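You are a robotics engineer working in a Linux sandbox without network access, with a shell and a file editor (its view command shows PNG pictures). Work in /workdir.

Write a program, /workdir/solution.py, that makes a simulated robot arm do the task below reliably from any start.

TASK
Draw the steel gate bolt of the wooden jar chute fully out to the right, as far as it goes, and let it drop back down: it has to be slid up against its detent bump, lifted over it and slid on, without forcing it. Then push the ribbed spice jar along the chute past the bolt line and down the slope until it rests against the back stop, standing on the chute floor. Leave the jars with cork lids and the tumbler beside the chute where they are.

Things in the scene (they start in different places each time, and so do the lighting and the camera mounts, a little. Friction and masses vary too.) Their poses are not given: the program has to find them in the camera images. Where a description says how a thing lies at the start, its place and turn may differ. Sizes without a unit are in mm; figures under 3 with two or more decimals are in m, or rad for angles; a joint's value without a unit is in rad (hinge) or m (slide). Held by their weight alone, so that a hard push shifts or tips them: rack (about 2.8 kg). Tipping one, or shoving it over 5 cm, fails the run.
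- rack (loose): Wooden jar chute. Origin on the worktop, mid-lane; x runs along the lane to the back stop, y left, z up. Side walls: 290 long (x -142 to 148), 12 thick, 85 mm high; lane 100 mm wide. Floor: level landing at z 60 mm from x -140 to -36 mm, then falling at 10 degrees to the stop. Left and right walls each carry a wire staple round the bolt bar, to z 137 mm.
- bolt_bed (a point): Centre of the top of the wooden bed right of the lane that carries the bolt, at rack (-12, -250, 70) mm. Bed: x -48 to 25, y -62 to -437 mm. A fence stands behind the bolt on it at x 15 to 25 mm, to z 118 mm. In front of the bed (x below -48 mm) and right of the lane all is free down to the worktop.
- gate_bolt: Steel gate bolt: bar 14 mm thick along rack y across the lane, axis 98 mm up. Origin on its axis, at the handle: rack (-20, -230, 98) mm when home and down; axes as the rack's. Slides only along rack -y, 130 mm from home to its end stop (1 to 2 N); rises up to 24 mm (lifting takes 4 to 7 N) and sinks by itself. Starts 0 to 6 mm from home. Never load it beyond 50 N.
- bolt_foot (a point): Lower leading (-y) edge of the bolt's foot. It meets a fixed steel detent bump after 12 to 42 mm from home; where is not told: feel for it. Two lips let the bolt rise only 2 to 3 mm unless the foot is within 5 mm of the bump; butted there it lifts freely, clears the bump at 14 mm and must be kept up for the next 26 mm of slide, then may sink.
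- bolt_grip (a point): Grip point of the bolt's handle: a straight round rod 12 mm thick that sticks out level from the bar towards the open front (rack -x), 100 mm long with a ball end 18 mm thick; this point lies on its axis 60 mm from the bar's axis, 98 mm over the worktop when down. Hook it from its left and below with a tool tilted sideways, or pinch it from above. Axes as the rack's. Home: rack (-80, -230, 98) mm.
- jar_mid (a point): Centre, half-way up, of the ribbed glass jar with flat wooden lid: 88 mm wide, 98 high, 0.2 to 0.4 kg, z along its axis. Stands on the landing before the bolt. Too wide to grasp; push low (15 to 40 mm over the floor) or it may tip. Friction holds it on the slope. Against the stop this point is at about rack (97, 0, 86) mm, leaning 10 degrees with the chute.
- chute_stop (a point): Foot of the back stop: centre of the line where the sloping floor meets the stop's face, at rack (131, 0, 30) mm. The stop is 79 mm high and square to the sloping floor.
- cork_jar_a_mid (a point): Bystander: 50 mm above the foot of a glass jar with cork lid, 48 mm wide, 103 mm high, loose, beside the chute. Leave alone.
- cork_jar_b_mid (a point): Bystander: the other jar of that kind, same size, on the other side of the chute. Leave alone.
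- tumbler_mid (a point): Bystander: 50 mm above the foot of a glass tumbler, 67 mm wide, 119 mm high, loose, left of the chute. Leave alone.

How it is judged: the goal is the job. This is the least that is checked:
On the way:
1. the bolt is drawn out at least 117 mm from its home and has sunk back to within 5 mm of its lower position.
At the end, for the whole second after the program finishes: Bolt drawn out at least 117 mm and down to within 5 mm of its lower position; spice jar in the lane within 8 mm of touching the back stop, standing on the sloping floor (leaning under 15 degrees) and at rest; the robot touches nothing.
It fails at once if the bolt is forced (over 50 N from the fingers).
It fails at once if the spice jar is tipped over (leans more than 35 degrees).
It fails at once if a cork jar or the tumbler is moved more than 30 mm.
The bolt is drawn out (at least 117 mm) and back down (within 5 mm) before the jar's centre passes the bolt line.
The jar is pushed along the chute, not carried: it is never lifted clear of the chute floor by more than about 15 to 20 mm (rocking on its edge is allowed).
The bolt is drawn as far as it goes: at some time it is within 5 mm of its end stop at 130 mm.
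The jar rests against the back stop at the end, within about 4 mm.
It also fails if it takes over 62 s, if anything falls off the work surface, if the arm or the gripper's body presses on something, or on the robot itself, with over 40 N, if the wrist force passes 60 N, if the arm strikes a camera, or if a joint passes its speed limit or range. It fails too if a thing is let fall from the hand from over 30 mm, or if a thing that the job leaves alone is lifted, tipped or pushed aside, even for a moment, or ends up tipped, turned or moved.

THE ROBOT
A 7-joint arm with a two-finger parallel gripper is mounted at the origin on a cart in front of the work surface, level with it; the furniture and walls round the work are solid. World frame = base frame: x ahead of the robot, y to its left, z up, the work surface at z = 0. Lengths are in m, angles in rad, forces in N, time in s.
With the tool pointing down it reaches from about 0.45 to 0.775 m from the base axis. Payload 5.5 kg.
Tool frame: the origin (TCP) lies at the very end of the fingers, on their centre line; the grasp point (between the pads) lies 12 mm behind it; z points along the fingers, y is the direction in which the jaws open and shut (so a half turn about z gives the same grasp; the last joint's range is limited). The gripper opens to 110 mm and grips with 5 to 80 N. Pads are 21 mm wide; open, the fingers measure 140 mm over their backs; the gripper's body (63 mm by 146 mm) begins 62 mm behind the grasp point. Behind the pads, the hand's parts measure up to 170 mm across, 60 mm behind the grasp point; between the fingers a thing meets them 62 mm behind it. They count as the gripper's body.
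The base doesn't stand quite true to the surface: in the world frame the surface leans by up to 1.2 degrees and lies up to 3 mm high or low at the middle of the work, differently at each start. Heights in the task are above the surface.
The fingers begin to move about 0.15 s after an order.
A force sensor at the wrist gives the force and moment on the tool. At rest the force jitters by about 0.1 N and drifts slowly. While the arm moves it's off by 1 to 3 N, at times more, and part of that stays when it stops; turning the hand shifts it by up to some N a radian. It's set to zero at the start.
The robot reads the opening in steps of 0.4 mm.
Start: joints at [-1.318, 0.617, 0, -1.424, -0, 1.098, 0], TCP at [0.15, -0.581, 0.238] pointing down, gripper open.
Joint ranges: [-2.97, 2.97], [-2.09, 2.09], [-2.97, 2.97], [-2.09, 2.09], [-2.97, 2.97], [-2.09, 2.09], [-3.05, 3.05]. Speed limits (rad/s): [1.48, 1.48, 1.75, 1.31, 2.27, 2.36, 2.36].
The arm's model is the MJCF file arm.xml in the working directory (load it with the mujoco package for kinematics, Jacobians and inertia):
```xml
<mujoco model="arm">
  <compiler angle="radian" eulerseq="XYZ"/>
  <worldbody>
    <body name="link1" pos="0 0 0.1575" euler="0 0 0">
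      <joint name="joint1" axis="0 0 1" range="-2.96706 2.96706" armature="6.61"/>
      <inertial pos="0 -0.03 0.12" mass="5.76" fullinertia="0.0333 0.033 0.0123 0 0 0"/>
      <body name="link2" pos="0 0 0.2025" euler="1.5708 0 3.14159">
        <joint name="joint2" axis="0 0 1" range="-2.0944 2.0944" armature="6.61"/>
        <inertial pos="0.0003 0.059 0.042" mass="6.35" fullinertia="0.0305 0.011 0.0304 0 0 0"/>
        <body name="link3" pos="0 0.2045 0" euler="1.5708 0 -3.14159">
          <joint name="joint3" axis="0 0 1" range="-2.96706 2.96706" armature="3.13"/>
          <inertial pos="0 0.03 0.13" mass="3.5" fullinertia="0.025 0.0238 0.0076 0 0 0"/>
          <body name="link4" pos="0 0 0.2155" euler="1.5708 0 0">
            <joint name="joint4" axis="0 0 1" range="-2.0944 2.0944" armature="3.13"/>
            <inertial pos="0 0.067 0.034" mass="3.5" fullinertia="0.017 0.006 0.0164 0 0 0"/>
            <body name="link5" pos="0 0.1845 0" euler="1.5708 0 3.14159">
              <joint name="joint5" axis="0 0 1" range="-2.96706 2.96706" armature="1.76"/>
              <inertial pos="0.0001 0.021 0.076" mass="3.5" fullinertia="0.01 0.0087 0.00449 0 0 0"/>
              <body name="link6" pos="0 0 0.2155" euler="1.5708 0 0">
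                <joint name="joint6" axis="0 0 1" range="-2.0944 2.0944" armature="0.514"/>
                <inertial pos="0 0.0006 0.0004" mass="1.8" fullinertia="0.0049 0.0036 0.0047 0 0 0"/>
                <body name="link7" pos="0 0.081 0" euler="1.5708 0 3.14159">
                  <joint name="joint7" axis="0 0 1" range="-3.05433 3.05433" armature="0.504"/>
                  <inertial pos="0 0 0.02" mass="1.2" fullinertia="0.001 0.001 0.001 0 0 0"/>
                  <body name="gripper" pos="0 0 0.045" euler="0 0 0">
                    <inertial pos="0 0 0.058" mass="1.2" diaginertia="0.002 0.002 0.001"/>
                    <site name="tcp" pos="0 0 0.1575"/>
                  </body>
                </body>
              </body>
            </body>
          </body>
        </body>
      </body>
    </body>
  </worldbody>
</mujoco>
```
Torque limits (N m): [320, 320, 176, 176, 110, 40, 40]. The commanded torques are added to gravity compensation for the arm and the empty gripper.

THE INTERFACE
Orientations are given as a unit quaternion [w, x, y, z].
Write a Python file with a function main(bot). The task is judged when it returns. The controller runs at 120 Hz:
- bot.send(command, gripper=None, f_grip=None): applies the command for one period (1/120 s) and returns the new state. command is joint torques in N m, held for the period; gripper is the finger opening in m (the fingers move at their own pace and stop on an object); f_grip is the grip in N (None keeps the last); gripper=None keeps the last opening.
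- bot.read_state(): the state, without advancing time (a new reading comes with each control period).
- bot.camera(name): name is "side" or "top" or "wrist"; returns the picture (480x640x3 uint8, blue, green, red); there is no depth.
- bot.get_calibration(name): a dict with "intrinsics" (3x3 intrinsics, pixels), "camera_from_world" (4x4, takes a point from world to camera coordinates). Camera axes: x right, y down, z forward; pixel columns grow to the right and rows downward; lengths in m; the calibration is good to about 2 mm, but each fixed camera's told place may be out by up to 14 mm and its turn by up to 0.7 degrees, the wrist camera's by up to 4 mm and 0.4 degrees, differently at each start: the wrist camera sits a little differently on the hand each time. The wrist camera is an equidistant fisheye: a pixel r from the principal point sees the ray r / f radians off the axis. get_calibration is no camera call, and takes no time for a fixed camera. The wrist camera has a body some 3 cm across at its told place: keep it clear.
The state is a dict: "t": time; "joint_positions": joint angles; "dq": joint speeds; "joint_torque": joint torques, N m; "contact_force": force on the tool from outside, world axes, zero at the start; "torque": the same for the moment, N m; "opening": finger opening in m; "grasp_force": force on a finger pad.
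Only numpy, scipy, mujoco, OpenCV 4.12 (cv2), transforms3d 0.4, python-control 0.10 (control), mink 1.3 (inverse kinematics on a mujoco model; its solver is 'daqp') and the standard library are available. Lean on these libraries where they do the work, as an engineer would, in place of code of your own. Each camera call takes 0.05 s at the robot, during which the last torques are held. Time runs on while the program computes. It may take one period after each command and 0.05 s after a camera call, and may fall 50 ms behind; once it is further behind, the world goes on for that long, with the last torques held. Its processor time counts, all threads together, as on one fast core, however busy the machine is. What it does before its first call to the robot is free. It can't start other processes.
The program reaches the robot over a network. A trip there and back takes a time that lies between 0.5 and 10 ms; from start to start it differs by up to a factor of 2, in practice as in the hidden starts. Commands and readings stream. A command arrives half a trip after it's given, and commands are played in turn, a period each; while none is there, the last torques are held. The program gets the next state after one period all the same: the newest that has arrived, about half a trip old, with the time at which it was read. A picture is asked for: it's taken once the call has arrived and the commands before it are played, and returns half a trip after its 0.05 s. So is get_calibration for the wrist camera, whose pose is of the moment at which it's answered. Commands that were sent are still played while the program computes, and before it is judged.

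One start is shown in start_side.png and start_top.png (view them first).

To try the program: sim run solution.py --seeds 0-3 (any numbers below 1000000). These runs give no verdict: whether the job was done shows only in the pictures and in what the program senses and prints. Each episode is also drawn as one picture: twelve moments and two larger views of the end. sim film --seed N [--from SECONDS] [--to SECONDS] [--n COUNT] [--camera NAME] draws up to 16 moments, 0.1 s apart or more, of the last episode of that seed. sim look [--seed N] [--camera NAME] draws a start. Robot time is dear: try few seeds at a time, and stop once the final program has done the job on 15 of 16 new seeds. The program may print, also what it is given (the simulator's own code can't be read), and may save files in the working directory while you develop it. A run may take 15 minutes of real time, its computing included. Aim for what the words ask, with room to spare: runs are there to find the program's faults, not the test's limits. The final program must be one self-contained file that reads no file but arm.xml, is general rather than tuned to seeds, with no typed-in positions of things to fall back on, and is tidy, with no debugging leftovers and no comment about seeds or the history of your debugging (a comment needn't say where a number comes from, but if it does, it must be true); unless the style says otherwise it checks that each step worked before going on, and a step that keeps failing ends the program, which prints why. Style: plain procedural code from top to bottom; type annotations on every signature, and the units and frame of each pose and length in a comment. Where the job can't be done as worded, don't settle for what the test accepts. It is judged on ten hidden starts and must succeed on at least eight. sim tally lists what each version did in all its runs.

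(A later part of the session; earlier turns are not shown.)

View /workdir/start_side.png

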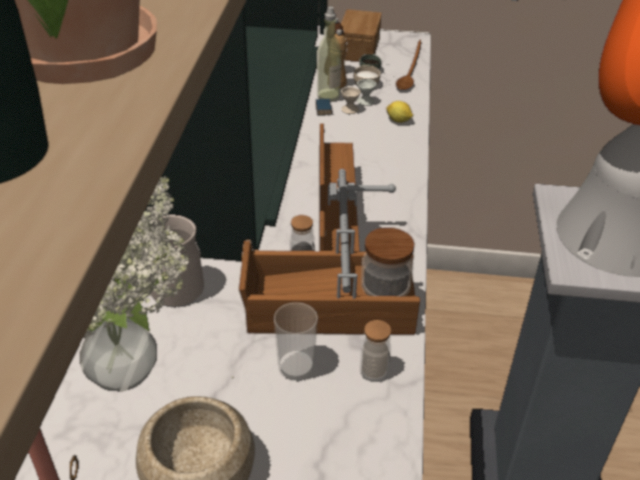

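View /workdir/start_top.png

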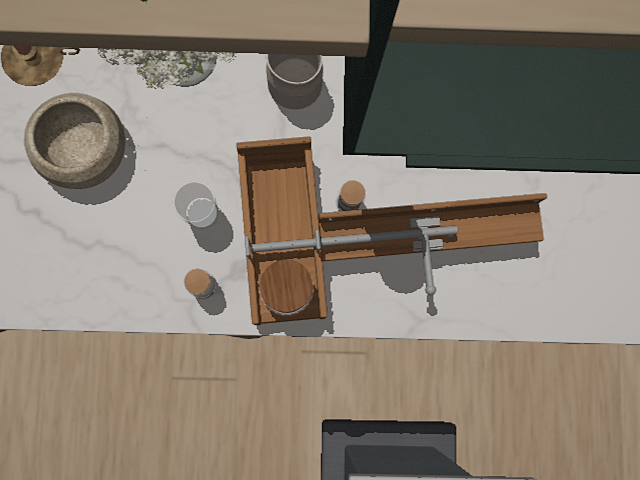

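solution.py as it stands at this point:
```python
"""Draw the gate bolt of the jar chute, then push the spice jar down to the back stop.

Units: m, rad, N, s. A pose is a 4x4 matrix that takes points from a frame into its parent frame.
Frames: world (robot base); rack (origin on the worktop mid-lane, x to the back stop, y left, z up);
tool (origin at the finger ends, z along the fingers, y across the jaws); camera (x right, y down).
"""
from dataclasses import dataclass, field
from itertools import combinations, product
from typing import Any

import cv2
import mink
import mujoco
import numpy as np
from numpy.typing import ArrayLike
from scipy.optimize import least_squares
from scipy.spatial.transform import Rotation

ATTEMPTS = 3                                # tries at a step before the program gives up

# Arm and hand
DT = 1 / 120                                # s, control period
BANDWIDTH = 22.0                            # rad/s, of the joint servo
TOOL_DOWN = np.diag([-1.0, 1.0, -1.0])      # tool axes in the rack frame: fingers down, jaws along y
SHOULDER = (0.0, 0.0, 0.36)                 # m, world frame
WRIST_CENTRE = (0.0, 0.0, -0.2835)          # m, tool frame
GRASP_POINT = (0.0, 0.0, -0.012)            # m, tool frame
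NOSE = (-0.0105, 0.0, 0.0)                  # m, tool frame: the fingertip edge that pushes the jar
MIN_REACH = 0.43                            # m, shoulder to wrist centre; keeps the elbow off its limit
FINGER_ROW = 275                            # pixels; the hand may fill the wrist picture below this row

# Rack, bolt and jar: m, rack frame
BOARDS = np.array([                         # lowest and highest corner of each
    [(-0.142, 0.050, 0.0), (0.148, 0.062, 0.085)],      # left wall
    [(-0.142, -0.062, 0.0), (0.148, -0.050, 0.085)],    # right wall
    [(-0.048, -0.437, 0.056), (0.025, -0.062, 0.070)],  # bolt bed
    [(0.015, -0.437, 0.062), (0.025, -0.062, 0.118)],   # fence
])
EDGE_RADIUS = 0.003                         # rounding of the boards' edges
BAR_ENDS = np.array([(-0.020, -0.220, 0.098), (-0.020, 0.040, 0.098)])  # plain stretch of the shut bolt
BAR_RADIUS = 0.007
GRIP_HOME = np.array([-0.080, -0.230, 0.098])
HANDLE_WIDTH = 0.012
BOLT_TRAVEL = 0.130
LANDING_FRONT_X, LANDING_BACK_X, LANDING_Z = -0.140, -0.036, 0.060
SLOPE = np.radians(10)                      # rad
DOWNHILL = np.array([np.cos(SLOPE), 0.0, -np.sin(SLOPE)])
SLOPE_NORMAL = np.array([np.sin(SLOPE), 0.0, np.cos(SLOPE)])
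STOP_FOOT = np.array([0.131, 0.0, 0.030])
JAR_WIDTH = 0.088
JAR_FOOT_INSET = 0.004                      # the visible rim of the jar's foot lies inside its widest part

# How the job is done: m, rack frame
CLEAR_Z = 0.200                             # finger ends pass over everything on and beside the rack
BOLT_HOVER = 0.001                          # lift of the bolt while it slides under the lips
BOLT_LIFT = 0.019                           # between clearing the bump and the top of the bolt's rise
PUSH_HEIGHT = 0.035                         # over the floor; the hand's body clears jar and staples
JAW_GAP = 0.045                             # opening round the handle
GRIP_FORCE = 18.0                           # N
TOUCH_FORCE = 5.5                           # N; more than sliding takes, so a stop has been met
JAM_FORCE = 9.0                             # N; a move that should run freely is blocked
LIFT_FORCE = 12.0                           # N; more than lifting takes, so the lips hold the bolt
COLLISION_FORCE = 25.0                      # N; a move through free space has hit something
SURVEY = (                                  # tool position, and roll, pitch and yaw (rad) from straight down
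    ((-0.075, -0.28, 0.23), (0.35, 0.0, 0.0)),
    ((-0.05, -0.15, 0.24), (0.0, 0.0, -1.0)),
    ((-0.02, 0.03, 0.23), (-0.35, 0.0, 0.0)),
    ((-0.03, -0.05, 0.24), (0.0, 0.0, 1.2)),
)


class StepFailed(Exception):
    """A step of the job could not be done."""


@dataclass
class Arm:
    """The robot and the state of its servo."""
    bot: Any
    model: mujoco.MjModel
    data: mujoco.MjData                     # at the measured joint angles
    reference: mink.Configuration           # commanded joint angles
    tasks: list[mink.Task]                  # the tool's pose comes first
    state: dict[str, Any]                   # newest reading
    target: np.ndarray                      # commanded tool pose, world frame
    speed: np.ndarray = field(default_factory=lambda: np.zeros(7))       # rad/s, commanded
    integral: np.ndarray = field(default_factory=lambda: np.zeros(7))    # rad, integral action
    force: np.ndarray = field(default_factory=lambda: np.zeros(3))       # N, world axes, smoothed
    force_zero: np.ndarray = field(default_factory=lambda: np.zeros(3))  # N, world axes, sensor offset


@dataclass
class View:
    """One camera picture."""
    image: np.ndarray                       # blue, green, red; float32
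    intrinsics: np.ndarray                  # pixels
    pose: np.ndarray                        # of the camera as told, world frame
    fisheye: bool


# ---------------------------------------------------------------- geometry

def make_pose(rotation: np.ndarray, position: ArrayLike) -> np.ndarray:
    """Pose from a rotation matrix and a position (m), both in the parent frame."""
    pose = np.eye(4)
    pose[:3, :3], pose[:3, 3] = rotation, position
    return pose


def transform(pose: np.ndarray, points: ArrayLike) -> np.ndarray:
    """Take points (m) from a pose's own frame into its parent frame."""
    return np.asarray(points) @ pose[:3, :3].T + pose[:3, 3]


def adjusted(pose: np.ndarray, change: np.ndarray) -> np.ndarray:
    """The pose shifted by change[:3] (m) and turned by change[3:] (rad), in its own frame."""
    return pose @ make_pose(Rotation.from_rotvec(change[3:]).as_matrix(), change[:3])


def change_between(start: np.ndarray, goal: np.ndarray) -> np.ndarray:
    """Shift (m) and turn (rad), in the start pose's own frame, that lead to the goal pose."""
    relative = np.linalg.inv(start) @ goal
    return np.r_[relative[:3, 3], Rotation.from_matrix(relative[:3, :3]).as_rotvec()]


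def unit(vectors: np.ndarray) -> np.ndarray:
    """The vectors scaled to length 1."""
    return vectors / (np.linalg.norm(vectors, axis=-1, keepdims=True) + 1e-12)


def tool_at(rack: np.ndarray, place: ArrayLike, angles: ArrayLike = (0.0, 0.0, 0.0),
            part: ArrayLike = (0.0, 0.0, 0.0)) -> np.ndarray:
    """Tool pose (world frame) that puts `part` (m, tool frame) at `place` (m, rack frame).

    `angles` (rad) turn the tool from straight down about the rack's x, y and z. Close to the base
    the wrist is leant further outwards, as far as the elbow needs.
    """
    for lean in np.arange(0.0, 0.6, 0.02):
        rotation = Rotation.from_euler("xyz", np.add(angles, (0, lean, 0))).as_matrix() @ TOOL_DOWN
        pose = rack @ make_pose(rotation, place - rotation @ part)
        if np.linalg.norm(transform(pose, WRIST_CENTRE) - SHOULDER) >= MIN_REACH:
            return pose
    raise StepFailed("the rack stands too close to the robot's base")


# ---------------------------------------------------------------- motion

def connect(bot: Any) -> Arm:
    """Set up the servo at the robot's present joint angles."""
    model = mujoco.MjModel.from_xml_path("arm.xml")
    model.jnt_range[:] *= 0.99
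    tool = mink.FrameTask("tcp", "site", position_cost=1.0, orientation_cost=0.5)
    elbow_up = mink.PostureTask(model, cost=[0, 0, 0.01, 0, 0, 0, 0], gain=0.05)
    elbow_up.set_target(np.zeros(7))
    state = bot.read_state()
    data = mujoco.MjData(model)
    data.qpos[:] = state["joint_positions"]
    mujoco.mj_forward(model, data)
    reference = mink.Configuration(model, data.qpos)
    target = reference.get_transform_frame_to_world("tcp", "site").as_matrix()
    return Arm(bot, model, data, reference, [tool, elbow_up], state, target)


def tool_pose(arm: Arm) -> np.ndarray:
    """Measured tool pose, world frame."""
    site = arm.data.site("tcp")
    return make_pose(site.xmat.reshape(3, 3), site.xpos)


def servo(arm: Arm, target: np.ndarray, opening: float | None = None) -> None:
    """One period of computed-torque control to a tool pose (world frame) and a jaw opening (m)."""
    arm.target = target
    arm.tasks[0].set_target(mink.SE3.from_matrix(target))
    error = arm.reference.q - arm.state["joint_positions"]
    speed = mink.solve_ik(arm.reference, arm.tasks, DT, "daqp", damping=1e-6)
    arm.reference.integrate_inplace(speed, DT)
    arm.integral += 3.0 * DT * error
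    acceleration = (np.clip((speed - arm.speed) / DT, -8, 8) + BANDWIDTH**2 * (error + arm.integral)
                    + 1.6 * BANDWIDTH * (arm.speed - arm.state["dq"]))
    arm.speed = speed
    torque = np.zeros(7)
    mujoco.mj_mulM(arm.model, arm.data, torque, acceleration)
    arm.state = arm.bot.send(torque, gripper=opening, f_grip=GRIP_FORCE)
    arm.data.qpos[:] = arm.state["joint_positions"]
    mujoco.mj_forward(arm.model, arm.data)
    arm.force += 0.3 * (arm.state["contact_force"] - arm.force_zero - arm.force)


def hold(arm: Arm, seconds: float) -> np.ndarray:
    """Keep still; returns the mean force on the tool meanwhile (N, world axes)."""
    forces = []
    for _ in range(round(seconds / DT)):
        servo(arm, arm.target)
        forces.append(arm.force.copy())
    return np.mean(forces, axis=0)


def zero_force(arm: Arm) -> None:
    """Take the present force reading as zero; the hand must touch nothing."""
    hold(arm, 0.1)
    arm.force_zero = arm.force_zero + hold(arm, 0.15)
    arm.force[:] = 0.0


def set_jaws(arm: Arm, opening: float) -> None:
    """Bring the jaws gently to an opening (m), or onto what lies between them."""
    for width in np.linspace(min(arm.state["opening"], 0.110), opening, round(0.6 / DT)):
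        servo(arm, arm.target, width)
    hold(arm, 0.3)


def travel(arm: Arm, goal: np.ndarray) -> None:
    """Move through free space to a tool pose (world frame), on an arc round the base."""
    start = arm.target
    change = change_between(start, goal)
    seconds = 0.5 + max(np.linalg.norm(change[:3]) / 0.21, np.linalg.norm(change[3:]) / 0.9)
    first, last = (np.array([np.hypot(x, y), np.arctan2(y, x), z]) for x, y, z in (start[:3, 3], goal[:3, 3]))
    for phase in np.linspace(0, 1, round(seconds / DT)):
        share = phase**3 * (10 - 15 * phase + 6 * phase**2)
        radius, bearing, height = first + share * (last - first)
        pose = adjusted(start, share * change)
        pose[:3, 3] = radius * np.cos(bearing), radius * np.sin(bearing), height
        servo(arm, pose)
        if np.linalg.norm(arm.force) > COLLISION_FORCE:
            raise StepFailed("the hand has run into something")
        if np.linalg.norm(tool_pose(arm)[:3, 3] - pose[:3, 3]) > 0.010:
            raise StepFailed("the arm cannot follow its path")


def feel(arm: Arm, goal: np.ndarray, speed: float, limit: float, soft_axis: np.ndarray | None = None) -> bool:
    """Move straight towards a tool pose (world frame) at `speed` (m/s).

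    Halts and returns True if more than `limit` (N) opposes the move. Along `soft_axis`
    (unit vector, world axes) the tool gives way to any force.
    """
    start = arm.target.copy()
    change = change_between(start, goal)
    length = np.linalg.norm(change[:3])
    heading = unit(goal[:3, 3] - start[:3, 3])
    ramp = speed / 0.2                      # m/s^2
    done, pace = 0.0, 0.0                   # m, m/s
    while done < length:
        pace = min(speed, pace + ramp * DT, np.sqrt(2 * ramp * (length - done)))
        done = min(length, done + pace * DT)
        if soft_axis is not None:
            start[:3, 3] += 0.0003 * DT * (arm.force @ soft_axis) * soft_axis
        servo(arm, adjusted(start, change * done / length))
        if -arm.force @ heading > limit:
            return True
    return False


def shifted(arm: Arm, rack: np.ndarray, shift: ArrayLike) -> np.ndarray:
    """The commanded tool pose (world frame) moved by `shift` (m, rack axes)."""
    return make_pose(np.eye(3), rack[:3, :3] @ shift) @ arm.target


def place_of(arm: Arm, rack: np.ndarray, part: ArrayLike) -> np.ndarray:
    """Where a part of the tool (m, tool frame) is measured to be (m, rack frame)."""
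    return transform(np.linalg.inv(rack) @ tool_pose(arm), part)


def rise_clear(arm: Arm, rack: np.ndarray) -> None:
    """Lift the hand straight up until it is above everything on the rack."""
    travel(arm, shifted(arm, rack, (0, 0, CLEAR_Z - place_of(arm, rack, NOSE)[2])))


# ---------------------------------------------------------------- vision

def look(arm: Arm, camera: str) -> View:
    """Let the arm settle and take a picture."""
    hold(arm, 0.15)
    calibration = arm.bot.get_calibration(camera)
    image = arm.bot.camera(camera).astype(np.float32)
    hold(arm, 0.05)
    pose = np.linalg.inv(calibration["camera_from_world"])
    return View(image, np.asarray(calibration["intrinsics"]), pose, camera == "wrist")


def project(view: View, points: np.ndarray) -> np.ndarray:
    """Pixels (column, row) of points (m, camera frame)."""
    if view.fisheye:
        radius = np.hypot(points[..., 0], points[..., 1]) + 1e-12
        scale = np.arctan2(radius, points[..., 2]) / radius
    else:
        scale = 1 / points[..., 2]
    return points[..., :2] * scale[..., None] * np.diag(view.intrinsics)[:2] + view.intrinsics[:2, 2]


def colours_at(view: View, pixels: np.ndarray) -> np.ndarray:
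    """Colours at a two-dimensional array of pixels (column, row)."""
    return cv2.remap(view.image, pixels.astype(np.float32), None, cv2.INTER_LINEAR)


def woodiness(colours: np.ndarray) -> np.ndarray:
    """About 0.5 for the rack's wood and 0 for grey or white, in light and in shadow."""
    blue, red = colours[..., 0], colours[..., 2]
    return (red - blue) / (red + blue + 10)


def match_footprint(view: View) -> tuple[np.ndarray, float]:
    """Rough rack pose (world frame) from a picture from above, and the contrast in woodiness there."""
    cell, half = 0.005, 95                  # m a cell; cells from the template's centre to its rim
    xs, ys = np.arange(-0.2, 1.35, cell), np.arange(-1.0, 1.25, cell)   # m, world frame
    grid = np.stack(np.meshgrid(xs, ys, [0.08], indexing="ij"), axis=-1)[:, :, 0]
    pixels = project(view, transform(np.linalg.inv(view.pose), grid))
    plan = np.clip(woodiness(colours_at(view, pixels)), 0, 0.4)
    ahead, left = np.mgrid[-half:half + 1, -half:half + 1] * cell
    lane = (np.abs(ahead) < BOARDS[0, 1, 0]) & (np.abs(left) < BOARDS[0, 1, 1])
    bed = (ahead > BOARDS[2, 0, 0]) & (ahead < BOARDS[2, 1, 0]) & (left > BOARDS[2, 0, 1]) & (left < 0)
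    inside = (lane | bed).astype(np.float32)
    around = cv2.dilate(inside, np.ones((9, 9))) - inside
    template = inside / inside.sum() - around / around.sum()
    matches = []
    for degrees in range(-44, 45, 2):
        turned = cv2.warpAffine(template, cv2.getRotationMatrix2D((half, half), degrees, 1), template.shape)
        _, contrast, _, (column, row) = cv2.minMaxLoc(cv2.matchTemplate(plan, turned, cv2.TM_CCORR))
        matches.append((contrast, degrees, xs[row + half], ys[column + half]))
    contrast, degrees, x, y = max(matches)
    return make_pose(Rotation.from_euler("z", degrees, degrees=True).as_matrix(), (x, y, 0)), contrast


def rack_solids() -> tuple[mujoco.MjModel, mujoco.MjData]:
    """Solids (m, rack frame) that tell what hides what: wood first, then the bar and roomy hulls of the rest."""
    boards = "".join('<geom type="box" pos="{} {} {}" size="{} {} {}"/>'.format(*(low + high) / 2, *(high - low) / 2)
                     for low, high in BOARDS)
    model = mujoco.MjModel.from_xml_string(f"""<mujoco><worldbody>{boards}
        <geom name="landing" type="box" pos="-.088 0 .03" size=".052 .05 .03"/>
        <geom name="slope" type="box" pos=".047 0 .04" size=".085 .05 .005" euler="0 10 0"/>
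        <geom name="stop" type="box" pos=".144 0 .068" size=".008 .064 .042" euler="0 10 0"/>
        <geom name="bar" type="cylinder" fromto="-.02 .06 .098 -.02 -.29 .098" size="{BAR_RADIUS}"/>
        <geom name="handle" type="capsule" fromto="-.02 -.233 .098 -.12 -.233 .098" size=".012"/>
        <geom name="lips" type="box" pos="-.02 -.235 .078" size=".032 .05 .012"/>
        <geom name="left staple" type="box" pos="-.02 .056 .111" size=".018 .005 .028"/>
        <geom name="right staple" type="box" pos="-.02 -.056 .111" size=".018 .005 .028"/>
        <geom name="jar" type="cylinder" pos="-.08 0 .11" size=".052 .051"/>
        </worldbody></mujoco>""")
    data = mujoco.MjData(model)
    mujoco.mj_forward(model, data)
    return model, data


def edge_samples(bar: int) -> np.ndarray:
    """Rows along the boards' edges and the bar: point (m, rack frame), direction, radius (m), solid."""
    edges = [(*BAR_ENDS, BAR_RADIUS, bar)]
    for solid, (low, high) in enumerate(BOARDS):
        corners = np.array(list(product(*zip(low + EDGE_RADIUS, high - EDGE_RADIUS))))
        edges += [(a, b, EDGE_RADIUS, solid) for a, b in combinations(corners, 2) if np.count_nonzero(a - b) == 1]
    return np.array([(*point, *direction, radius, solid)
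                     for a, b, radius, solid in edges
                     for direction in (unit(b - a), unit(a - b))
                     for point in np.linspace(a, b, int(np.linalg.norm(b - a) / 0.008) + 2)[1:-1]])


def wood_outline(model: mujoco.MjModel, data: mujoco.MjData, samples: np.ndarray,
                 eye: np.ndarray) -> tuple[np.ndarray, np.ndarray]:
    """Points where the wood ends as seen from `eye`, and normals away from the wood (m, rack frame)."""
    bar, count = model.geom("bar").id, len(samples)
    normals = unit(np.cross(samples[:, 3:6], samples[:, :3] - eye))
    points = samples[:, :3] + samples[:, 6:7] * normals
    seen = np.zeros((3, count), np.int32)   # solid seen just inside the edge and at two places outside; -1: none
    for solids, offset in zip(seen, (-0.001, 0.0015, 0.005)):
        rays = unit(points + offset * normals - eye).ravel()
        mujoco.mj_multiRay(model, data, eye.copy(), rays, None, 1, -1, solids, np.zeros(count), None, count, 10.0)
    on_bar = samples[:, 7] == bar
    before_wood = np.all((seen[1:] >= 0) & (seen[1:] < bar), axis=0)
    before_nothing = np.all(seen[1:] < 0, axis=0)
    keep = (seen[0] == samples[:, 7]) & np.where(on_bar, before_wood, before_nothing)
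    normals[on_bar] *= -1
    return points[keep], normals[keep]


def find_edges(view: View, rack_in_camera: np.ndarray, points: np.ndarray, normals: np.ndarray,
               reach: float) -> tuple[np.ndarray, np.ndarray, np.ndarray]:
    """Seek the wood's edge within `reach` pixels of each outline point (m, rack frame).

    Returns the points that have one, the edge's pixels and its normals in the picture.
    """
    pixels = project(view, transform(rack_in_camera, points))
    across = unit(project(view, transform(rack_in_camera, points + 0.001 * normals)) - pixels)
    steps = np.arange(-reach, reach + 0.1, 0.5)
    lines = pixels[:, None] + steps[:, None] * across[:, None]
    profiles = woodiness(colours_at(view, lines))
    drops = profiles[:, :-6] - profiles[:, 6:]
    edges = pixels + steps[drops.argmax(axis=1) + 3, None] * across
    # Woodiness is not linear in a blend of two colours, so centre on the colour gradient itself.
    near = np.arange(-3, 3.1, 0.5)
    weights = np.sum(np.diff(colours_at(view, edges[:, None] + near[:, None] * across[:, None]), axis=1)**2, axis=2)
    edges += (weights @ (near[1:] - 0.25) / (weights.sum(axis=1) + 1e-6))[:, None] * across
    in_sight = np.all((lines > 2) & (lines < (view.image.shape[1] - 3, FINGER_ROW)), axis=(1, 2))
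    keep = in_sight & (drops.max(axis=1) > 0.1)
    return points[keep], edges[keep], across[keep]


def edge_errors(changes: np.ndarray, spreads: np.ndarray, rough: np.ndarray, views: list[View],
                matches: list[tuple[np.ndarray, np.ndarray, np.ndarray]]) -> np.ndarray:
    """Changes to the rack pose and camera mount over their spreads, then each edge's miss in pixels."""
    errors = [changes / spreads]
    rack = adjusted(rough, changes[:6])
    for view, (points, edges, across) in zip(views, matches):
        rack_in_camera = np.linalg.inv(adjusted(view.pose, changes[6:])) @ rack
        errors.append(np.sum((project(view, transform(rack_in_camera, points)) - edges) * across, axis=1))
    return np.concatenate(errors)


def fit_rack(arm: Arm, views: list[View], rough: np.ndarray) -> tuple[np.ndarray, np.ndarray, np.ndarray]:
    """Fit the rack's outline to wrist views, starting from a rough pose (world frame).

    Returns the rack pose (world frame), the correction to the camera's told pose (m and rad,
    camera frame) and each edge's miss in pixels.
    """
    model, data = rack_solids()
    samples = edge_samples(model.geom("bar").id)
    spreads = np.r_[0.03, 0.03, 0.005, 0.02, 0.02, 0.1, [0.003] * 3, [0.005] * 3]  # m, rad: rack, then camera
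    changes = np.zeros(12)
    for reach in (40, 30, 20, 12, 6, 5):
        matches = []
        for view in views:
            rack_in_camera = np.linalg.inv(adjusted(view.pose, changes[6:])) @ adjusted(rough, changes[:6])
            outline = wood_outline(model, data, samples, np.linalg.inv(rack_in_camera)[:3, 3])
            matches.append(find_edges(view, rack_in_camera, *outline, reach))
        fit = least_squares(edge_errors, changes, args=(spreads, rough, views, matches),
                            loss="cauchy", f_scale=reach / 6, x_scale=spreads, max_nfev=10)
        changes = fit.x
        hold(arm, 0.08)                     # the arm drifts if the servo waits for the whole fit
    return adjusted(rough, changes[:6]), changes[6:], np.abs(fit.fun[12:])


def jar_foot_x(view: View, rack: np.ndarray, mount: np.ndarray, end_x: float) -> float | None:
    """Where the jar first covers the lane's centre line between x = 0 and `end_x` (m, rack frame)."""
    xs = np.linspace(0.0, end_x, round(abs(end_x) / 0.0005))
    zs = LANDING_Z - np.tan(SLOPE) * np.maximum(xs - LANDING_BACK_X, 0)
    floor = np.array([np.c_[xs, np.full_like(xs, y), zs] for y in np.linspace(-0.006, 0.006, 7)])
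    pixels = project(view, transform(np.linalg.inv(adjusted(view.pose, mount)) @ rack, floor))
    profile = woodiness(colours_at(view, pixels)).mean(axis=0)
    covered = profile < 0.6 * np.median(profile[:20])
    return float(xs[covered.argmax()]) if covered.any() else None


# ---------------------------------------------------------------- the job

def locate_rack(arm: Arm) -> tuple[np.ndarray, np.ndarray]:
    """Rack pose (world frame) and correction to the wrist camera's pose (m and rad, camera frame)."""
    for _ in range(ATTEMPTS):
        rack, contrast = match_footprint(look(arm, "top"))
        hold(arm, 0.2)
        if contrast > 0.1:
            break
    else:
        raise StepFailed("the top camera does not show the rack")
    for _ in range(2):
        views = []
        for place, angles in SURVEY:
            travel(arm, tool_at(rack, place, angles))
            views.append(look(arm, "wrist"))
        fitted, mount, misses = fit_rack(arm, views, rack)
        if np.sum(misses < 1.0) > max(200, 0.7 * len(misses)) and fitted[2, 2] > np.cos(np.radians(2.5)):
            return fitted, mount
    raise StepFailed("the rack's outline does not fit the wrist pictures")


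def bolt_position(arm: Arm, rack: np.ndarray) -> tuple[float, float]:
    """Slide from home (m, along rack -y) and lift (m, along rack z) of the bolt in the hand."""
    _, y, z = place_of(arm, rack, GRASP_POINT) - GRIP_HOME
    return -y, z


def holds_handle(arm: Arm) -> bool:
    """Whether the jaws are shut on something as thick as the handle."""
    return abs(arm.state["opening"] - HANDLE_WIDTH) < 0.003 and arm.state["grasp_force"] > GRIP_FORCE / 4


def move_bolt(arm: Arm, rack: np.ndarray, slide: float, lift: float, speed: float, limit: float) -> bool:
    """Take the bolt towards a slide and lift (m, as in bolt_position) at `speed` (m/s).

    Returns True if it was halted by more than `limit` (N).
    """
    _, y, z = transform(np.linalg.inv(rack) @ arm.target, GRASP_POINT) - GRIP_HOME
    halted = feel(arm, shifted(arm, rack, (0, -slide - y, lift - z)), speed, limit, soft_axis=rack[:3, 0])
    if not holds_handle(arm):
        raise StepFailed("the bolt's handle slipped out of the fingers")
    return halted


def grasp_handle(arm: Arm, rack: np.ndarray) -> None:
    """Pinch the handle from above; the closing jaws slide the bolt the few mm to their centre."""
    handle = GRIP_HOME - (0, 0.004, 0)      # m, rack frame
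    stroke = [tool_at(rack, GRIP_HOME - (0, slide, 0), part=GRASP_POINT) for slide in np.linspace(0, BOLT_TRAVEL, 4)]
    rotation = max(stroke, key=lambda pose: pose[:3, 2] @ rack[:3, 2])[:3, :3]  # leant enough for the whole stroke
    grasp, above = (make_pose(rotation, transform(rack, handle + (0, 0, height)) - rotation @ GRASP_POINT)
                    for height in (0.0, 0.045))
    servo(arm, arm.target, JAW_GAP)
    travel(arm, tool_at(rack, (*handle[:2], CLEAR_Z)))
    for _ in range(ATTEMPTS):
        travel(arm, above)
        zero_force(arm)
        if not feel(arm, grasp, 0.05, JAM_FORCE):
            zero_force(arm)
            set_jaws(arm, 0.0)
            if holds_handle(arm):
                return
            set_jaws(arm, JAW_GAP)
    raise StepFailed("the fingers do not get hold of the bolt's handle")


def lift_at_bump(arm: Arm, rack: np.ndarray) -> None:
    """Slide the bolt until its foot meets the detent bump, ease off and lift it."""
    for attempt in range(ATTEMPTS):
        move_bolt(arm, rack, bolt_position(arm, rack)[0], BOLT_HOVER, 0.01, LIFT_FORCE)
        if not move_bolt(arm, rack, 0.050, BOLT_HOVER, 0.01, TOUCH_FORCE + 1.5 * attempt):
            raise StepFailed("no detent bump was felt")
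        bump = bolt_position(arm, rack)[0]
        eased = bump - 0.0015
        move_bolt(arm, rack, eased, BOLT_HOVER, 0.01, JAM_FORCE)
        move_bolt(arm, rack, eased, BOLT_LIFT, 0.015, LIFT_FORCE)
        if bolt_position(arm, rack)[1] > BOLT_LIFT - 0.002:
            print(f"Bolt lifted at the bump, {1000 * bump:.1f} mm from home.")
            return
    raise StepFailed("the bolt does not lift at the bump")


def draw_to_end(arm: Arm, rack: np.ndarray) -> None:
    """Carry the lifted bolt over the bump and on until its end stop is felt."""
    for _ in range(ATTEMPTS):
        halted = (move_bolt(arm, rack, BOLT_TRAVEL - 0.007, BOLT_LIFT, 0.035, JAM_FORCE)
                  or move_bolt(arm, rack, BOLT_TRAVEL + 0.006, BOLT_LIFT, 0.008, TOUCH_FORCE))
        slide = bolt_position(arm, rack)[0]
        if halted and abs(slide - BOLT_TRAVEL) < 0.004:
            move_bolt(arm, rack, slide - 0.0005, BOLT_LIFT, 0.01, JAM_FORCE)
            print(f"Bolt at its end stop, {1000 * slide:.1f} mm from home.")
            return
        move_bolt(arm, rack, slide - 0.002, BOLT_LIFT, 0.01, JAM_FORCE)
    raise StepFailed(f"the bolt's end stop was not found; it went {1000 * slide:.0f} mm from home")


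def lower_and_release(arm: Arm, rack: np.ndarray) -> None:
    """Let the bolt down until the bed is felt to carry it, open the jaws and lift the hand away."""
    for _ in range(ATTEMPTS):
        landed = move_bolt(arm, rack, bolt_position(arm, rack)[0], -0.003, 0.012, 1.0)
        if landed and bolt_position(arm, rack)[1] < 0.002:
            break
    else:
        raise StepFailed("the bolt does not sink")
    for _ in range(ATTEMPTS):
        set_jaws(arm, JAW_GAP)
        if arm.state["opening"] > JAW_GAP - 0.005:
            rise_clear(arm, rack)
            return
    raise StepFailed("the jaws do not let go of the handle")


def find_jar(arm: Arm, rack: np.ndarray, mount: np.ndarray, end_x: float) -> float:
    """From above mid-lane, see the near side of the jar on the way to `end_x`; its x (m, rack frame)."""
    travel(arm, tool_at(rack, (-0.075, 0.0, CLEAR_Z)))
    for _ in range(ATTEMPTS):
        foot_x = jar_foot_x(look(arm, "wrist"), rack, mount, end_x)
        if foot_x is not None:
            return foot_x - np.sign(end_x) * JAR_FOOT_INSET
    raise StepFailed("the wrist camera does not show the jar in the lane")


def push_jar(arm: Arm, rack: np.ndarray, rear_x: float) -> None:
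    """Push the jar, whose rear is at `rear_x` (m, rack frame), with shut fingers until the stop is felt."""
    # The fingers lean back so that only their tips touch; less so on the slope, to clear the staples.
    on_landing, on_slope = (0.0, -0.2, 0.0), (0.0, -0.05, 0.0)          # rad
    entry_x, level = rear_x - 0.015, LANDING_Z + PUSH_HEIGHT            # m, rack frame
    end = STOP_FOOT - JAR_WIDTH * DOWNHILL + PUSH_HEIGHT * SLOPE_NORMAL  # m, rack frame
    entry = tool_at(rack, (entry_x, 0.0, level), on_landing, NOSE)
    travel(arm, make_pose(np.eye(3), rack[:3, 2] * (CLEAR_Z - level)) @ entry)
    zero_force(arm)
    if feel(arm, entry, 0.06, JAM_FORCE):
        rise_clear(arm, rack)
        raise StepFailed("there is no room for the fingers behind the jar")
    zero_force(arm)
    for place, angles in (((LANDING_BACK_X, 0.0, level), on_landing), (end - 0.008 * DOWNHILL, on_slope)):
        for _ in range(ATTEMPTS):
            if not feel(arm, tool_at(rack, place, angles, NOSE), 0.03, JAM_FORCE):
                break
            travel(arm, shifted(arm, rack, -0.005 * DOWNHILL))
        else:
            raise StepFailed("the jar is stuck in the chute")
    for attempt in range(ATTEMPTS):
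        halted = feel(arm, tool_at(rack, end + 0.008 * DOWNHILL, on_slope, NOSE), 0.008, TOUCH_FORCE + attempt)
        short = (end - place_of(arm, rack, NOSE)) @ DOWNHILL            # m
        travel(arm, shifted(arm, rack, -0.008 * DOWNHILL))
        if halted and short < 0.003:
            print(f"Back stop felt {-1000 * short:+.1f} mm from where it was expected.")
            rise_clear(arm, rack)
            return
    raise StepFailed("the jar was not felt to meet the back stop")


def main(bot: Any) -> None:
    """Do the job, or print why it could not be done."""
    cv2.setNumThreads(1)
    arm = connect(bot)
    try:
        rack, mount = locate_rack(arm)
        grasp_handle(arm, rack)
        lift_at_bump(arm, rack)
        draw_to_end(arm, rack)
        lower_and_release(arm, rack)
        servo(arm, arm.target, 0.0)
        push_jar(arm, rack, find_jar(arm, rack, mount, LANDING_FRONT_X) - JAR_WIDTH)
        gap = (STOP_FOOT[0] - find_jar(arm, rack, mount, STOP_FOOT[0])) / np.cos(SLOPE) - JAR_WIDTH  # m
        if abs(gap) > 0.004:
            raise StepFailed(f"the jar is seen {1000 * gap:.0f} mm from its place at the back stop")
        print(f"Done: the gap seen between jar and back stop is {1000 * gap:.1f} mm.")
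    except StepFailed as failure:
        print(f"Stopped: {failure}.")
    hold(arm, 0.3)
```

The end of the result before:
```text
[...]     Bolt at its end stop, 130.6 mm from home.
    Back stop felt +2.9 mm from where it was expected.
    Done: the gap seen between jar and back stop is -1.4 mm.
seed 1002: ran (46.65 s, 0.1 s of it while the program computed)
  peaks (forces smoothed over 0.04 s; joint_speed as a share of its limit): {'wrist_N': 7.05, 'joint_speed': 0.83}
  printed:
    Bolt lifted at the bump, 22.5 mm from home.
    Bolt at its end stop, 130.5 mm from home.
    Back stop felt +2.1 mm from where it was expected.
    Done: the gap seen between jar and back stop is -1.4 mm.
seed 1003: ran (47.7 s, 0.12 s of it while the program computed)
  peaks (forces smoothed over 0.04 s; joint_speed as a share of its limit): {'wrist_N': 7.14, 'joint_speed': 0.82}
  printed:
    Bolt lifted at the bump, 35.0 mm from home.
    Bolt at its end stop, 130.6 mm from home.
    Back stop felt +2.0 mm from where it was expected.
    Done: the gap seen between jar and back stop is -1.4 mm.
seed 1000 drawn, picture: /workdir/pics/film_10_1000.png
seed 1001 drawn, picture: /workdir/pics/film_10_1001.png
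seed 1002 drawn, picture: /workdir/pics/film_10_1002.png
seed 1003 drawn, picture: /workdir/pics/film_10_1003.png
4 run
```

```bash
cd /workdir; python - <<'E'
import pickle,glob,numpy as np
from scipy.signal import find_peaks
lim=np.array([1.48,1.48,1.75,1.31,2.27,2.36,2.36])
for f in glob.glob('data/r_*'):
    L=pickle.load(open(f,'rb'))['log'];v=abs(L[8:,12:19]-L[:-8,12:19])/(L[8:,:1]-L[:-8,:1])/lim
    print([(round(float(L[i,0]),1),int(v[i].argmax()+1),round(float(v[i].max()),2)) for i in find_peaks(v.max(1),height=.5,distance=100)[0]])
E
```

View /workdir/pics/film_10_1000.png

```text
[(4.7, 7, 0.87), (8.7, 7, 0.65), (28.8, 4, 0.6)]
[(4.6, 7, 0.83), (8.6, 7, 0.68), (28.6, 4, 0.57)]
[(4.8, 7, 0.81), (8.8, 7, 0.68), (29.6, 4, 0.64)]
[(4.9, 7, 0.78), (8.9, 7, 0.69), (29.5, 4, 0.68), (42.4, 4, 0.53)]
```

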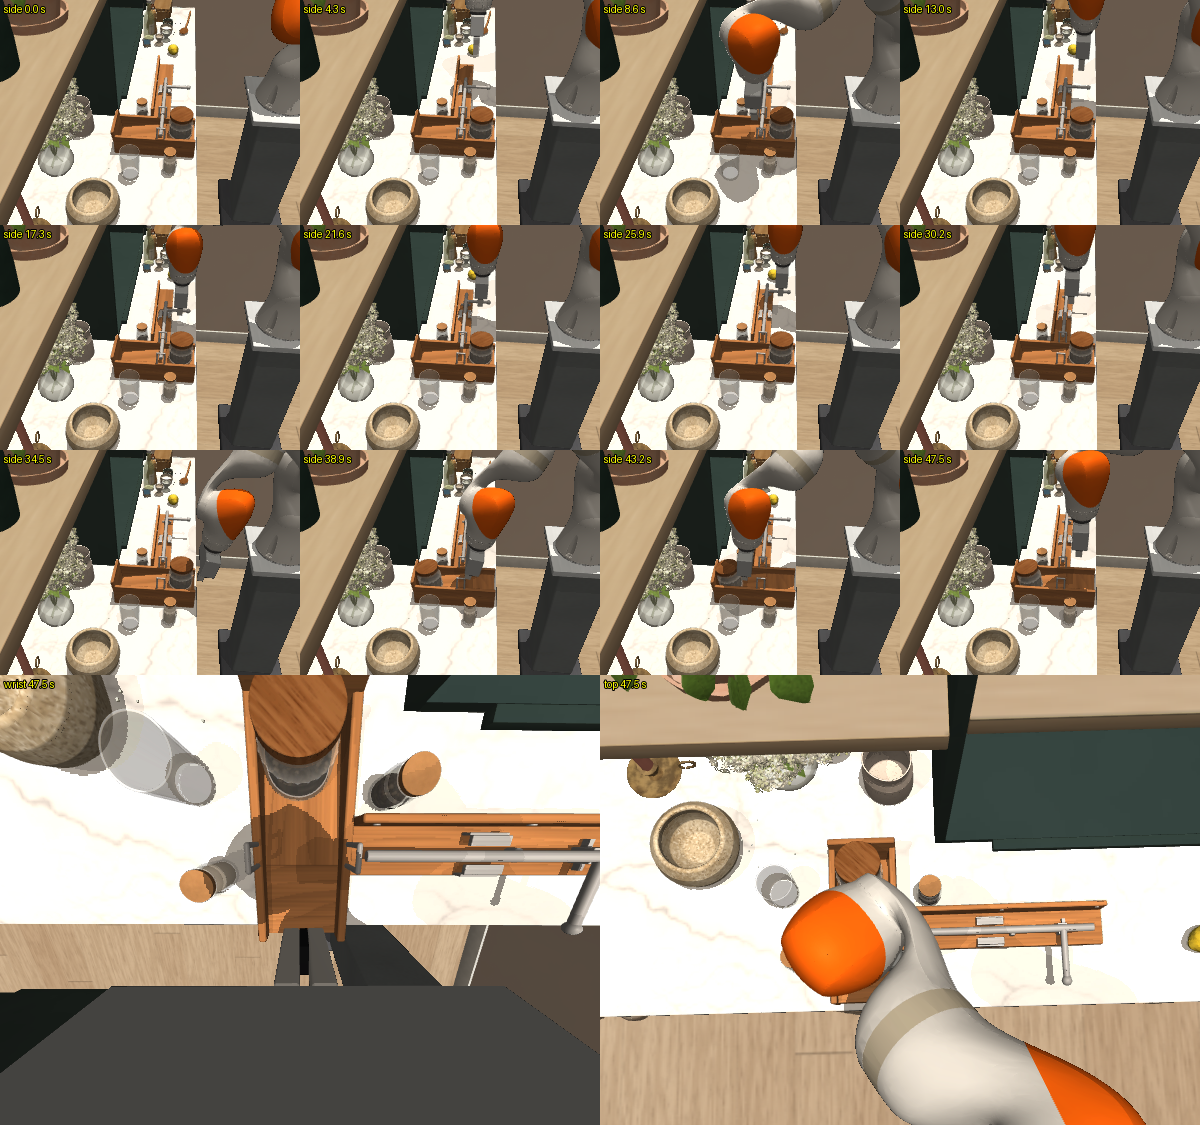

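```bash
cd /workdir; python - <<'E'
s=open('solution.py').read()
def rep(a,b):
    global s
    assert s.count(a)==1,a
    s=s.replace(a,b)
rep("/ 0.21, np.linalg.norm(change[3:]) / 0.9)","/ 0.24, np.linalg.norm(change[3:]) / 0.65)")
rep("if abs(gap) > 0.004:","if not -0.010 < gap < 0.004:        # a jar off the centre line seems further down than it is")
rep('''print(f"Done: the gap seen between jar and back stop is {1000 * gap:.1f} mm.")''','''print(f"Done: the jar is seen at the back stop, to within {1000 * abs(gap):.1f} mm.")''')
open('solution.py','w').write(s)
E
sim run solution.py --seeds 2000-2003 | grep -v drawn; sim run solution.py --seeds 2004-2007| grep -v drawn
```

```text
seed 2000: ran (48.21 s, 0.14 s of it while the program computed)
  peaks (forces smoothed over 0.04 s; joint_speed as a share of its limit): {'wrist_N': 7.1, 'joint_speed': 0.66}
  printed:
    Bolt lifted at the bump, 31.7 mm from home.
    Bolt at its end stop, 130.3 mm from home.
    Back stop felt +1.8 mm from where it was expected.
    Done: the jar is seen at the back stop, to within 1.4 mm.
seed 2001: ran (47.87 s, 0.14 s of it while the program computed)
  peaks (forces smoothed over 0.04 s; joint_speed as a share of its limit): {'wrist_N': 7.16, 'joint_speed': 0.62}
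  printed:
    Bolt lifted at the bump, 25.4 mm from home.
    Bolt at its end stop, 130.6 mm from home.
    Back stop felt +2.0 mm from where it was expected.
    Done: the jar is seen at the back stop, to within 1.4 mm.
seed 2002: ran (48.63 s, 0.14 s of it while the program computed)
  peaks (forces smoothed over 0.04 s; joint_speed as a share of its limit): {'wrist_N': 7.13, 'joint_speed': 0.67}
  printed:
    Bolt lifted at the bump, 33.1 mm from home.
    Bolt at its end stop, 130.4 mm from home.
    Back stop felt +1.8 mm from where it was expected.
    Done: the jar is seen at the back stop, to within 0.9 mm.
seed 2003: ran (49.42 s, 0.15 s of it while the program computed)
  peaks (forces smoothed over 0.04 s; joint_speed as a share of its limit): {'wrist_N': 7.02, 'joint_speed': 0.65}
  printed:
    Bolt lifted at the bump, 41.7 mm from home.
    Bolt at its end stop, 130.3 mm from home.
    Back stop felt +2.0 mm from where it was expected.
    Done: the jar is seen at the back stop, to within 1.9 mm.
4 run
seed 2004: ran (48.25 s, 0.13 s of it while the program computed)
  peaks (forces smoothed over 0.04 s; joint_speed as a share of its limit): {'wrist_N': 7.27, 'joint_speed': 0.63}
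  printed:
    Bolt lifted at the bump, 28.8 mm from home.
    Bolt at its end stop, 130.5 mm from home.
    Back stop felt +2.4 mm from where it was expected.
    Done: the jar is seen at the back stop, to within 1.4 mm.
seed 2005: ran (47.11 s, 0.16 s of it while the program computed)
  peaks (forces smoothed over 0.04 s; joint_speed as a share of its limit): {'wrist_N': 7.15, 'joint_speed': 0.62}
  printed:
    Bolt lifted at the bump, 12.8 mm from home.
    Bolt at its end stop, 130.4 mm from home.
    Back stop felt +2.2 mm from where it was expected.
    Done: the jar is seen at the back stop, to within 1.4 mm.
seed 2006: ran (48.03 s, 0.18 s of it while the program computed)
  peaks (forces smoothed over 0.04 s; joint_speed as a share of its limit): {'wrist_N': 7.06, 'joint_speed': 0.66}
  printed:
    Bolt lifted at the bump, 21.3 mm from home.
    Bolt at its end stop, 130.5 mm from home.
    Back stop felt +2.5 mm from where it was expected.
    Done: the jar is seen at the back stop, to within 1.9 mm.
seed 2007: ran (47.76 s, 0.16 s of it while the program computed)
  peaks (forces smoothed over 0.04 s; joint_speed as a share of its limit): {'wrist_N': 7.07, 'joint_speed': 0.64}
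  printed:
    Bolt lifted at the bump, 21.4 mm from home.
    Bolt at its end stop, 130.8 mm from home.
    Back stop felt +2.3 mm from where it was expected.
    Done: the jar is seen at the back stop, to within 2.4 mm.
4 run
```

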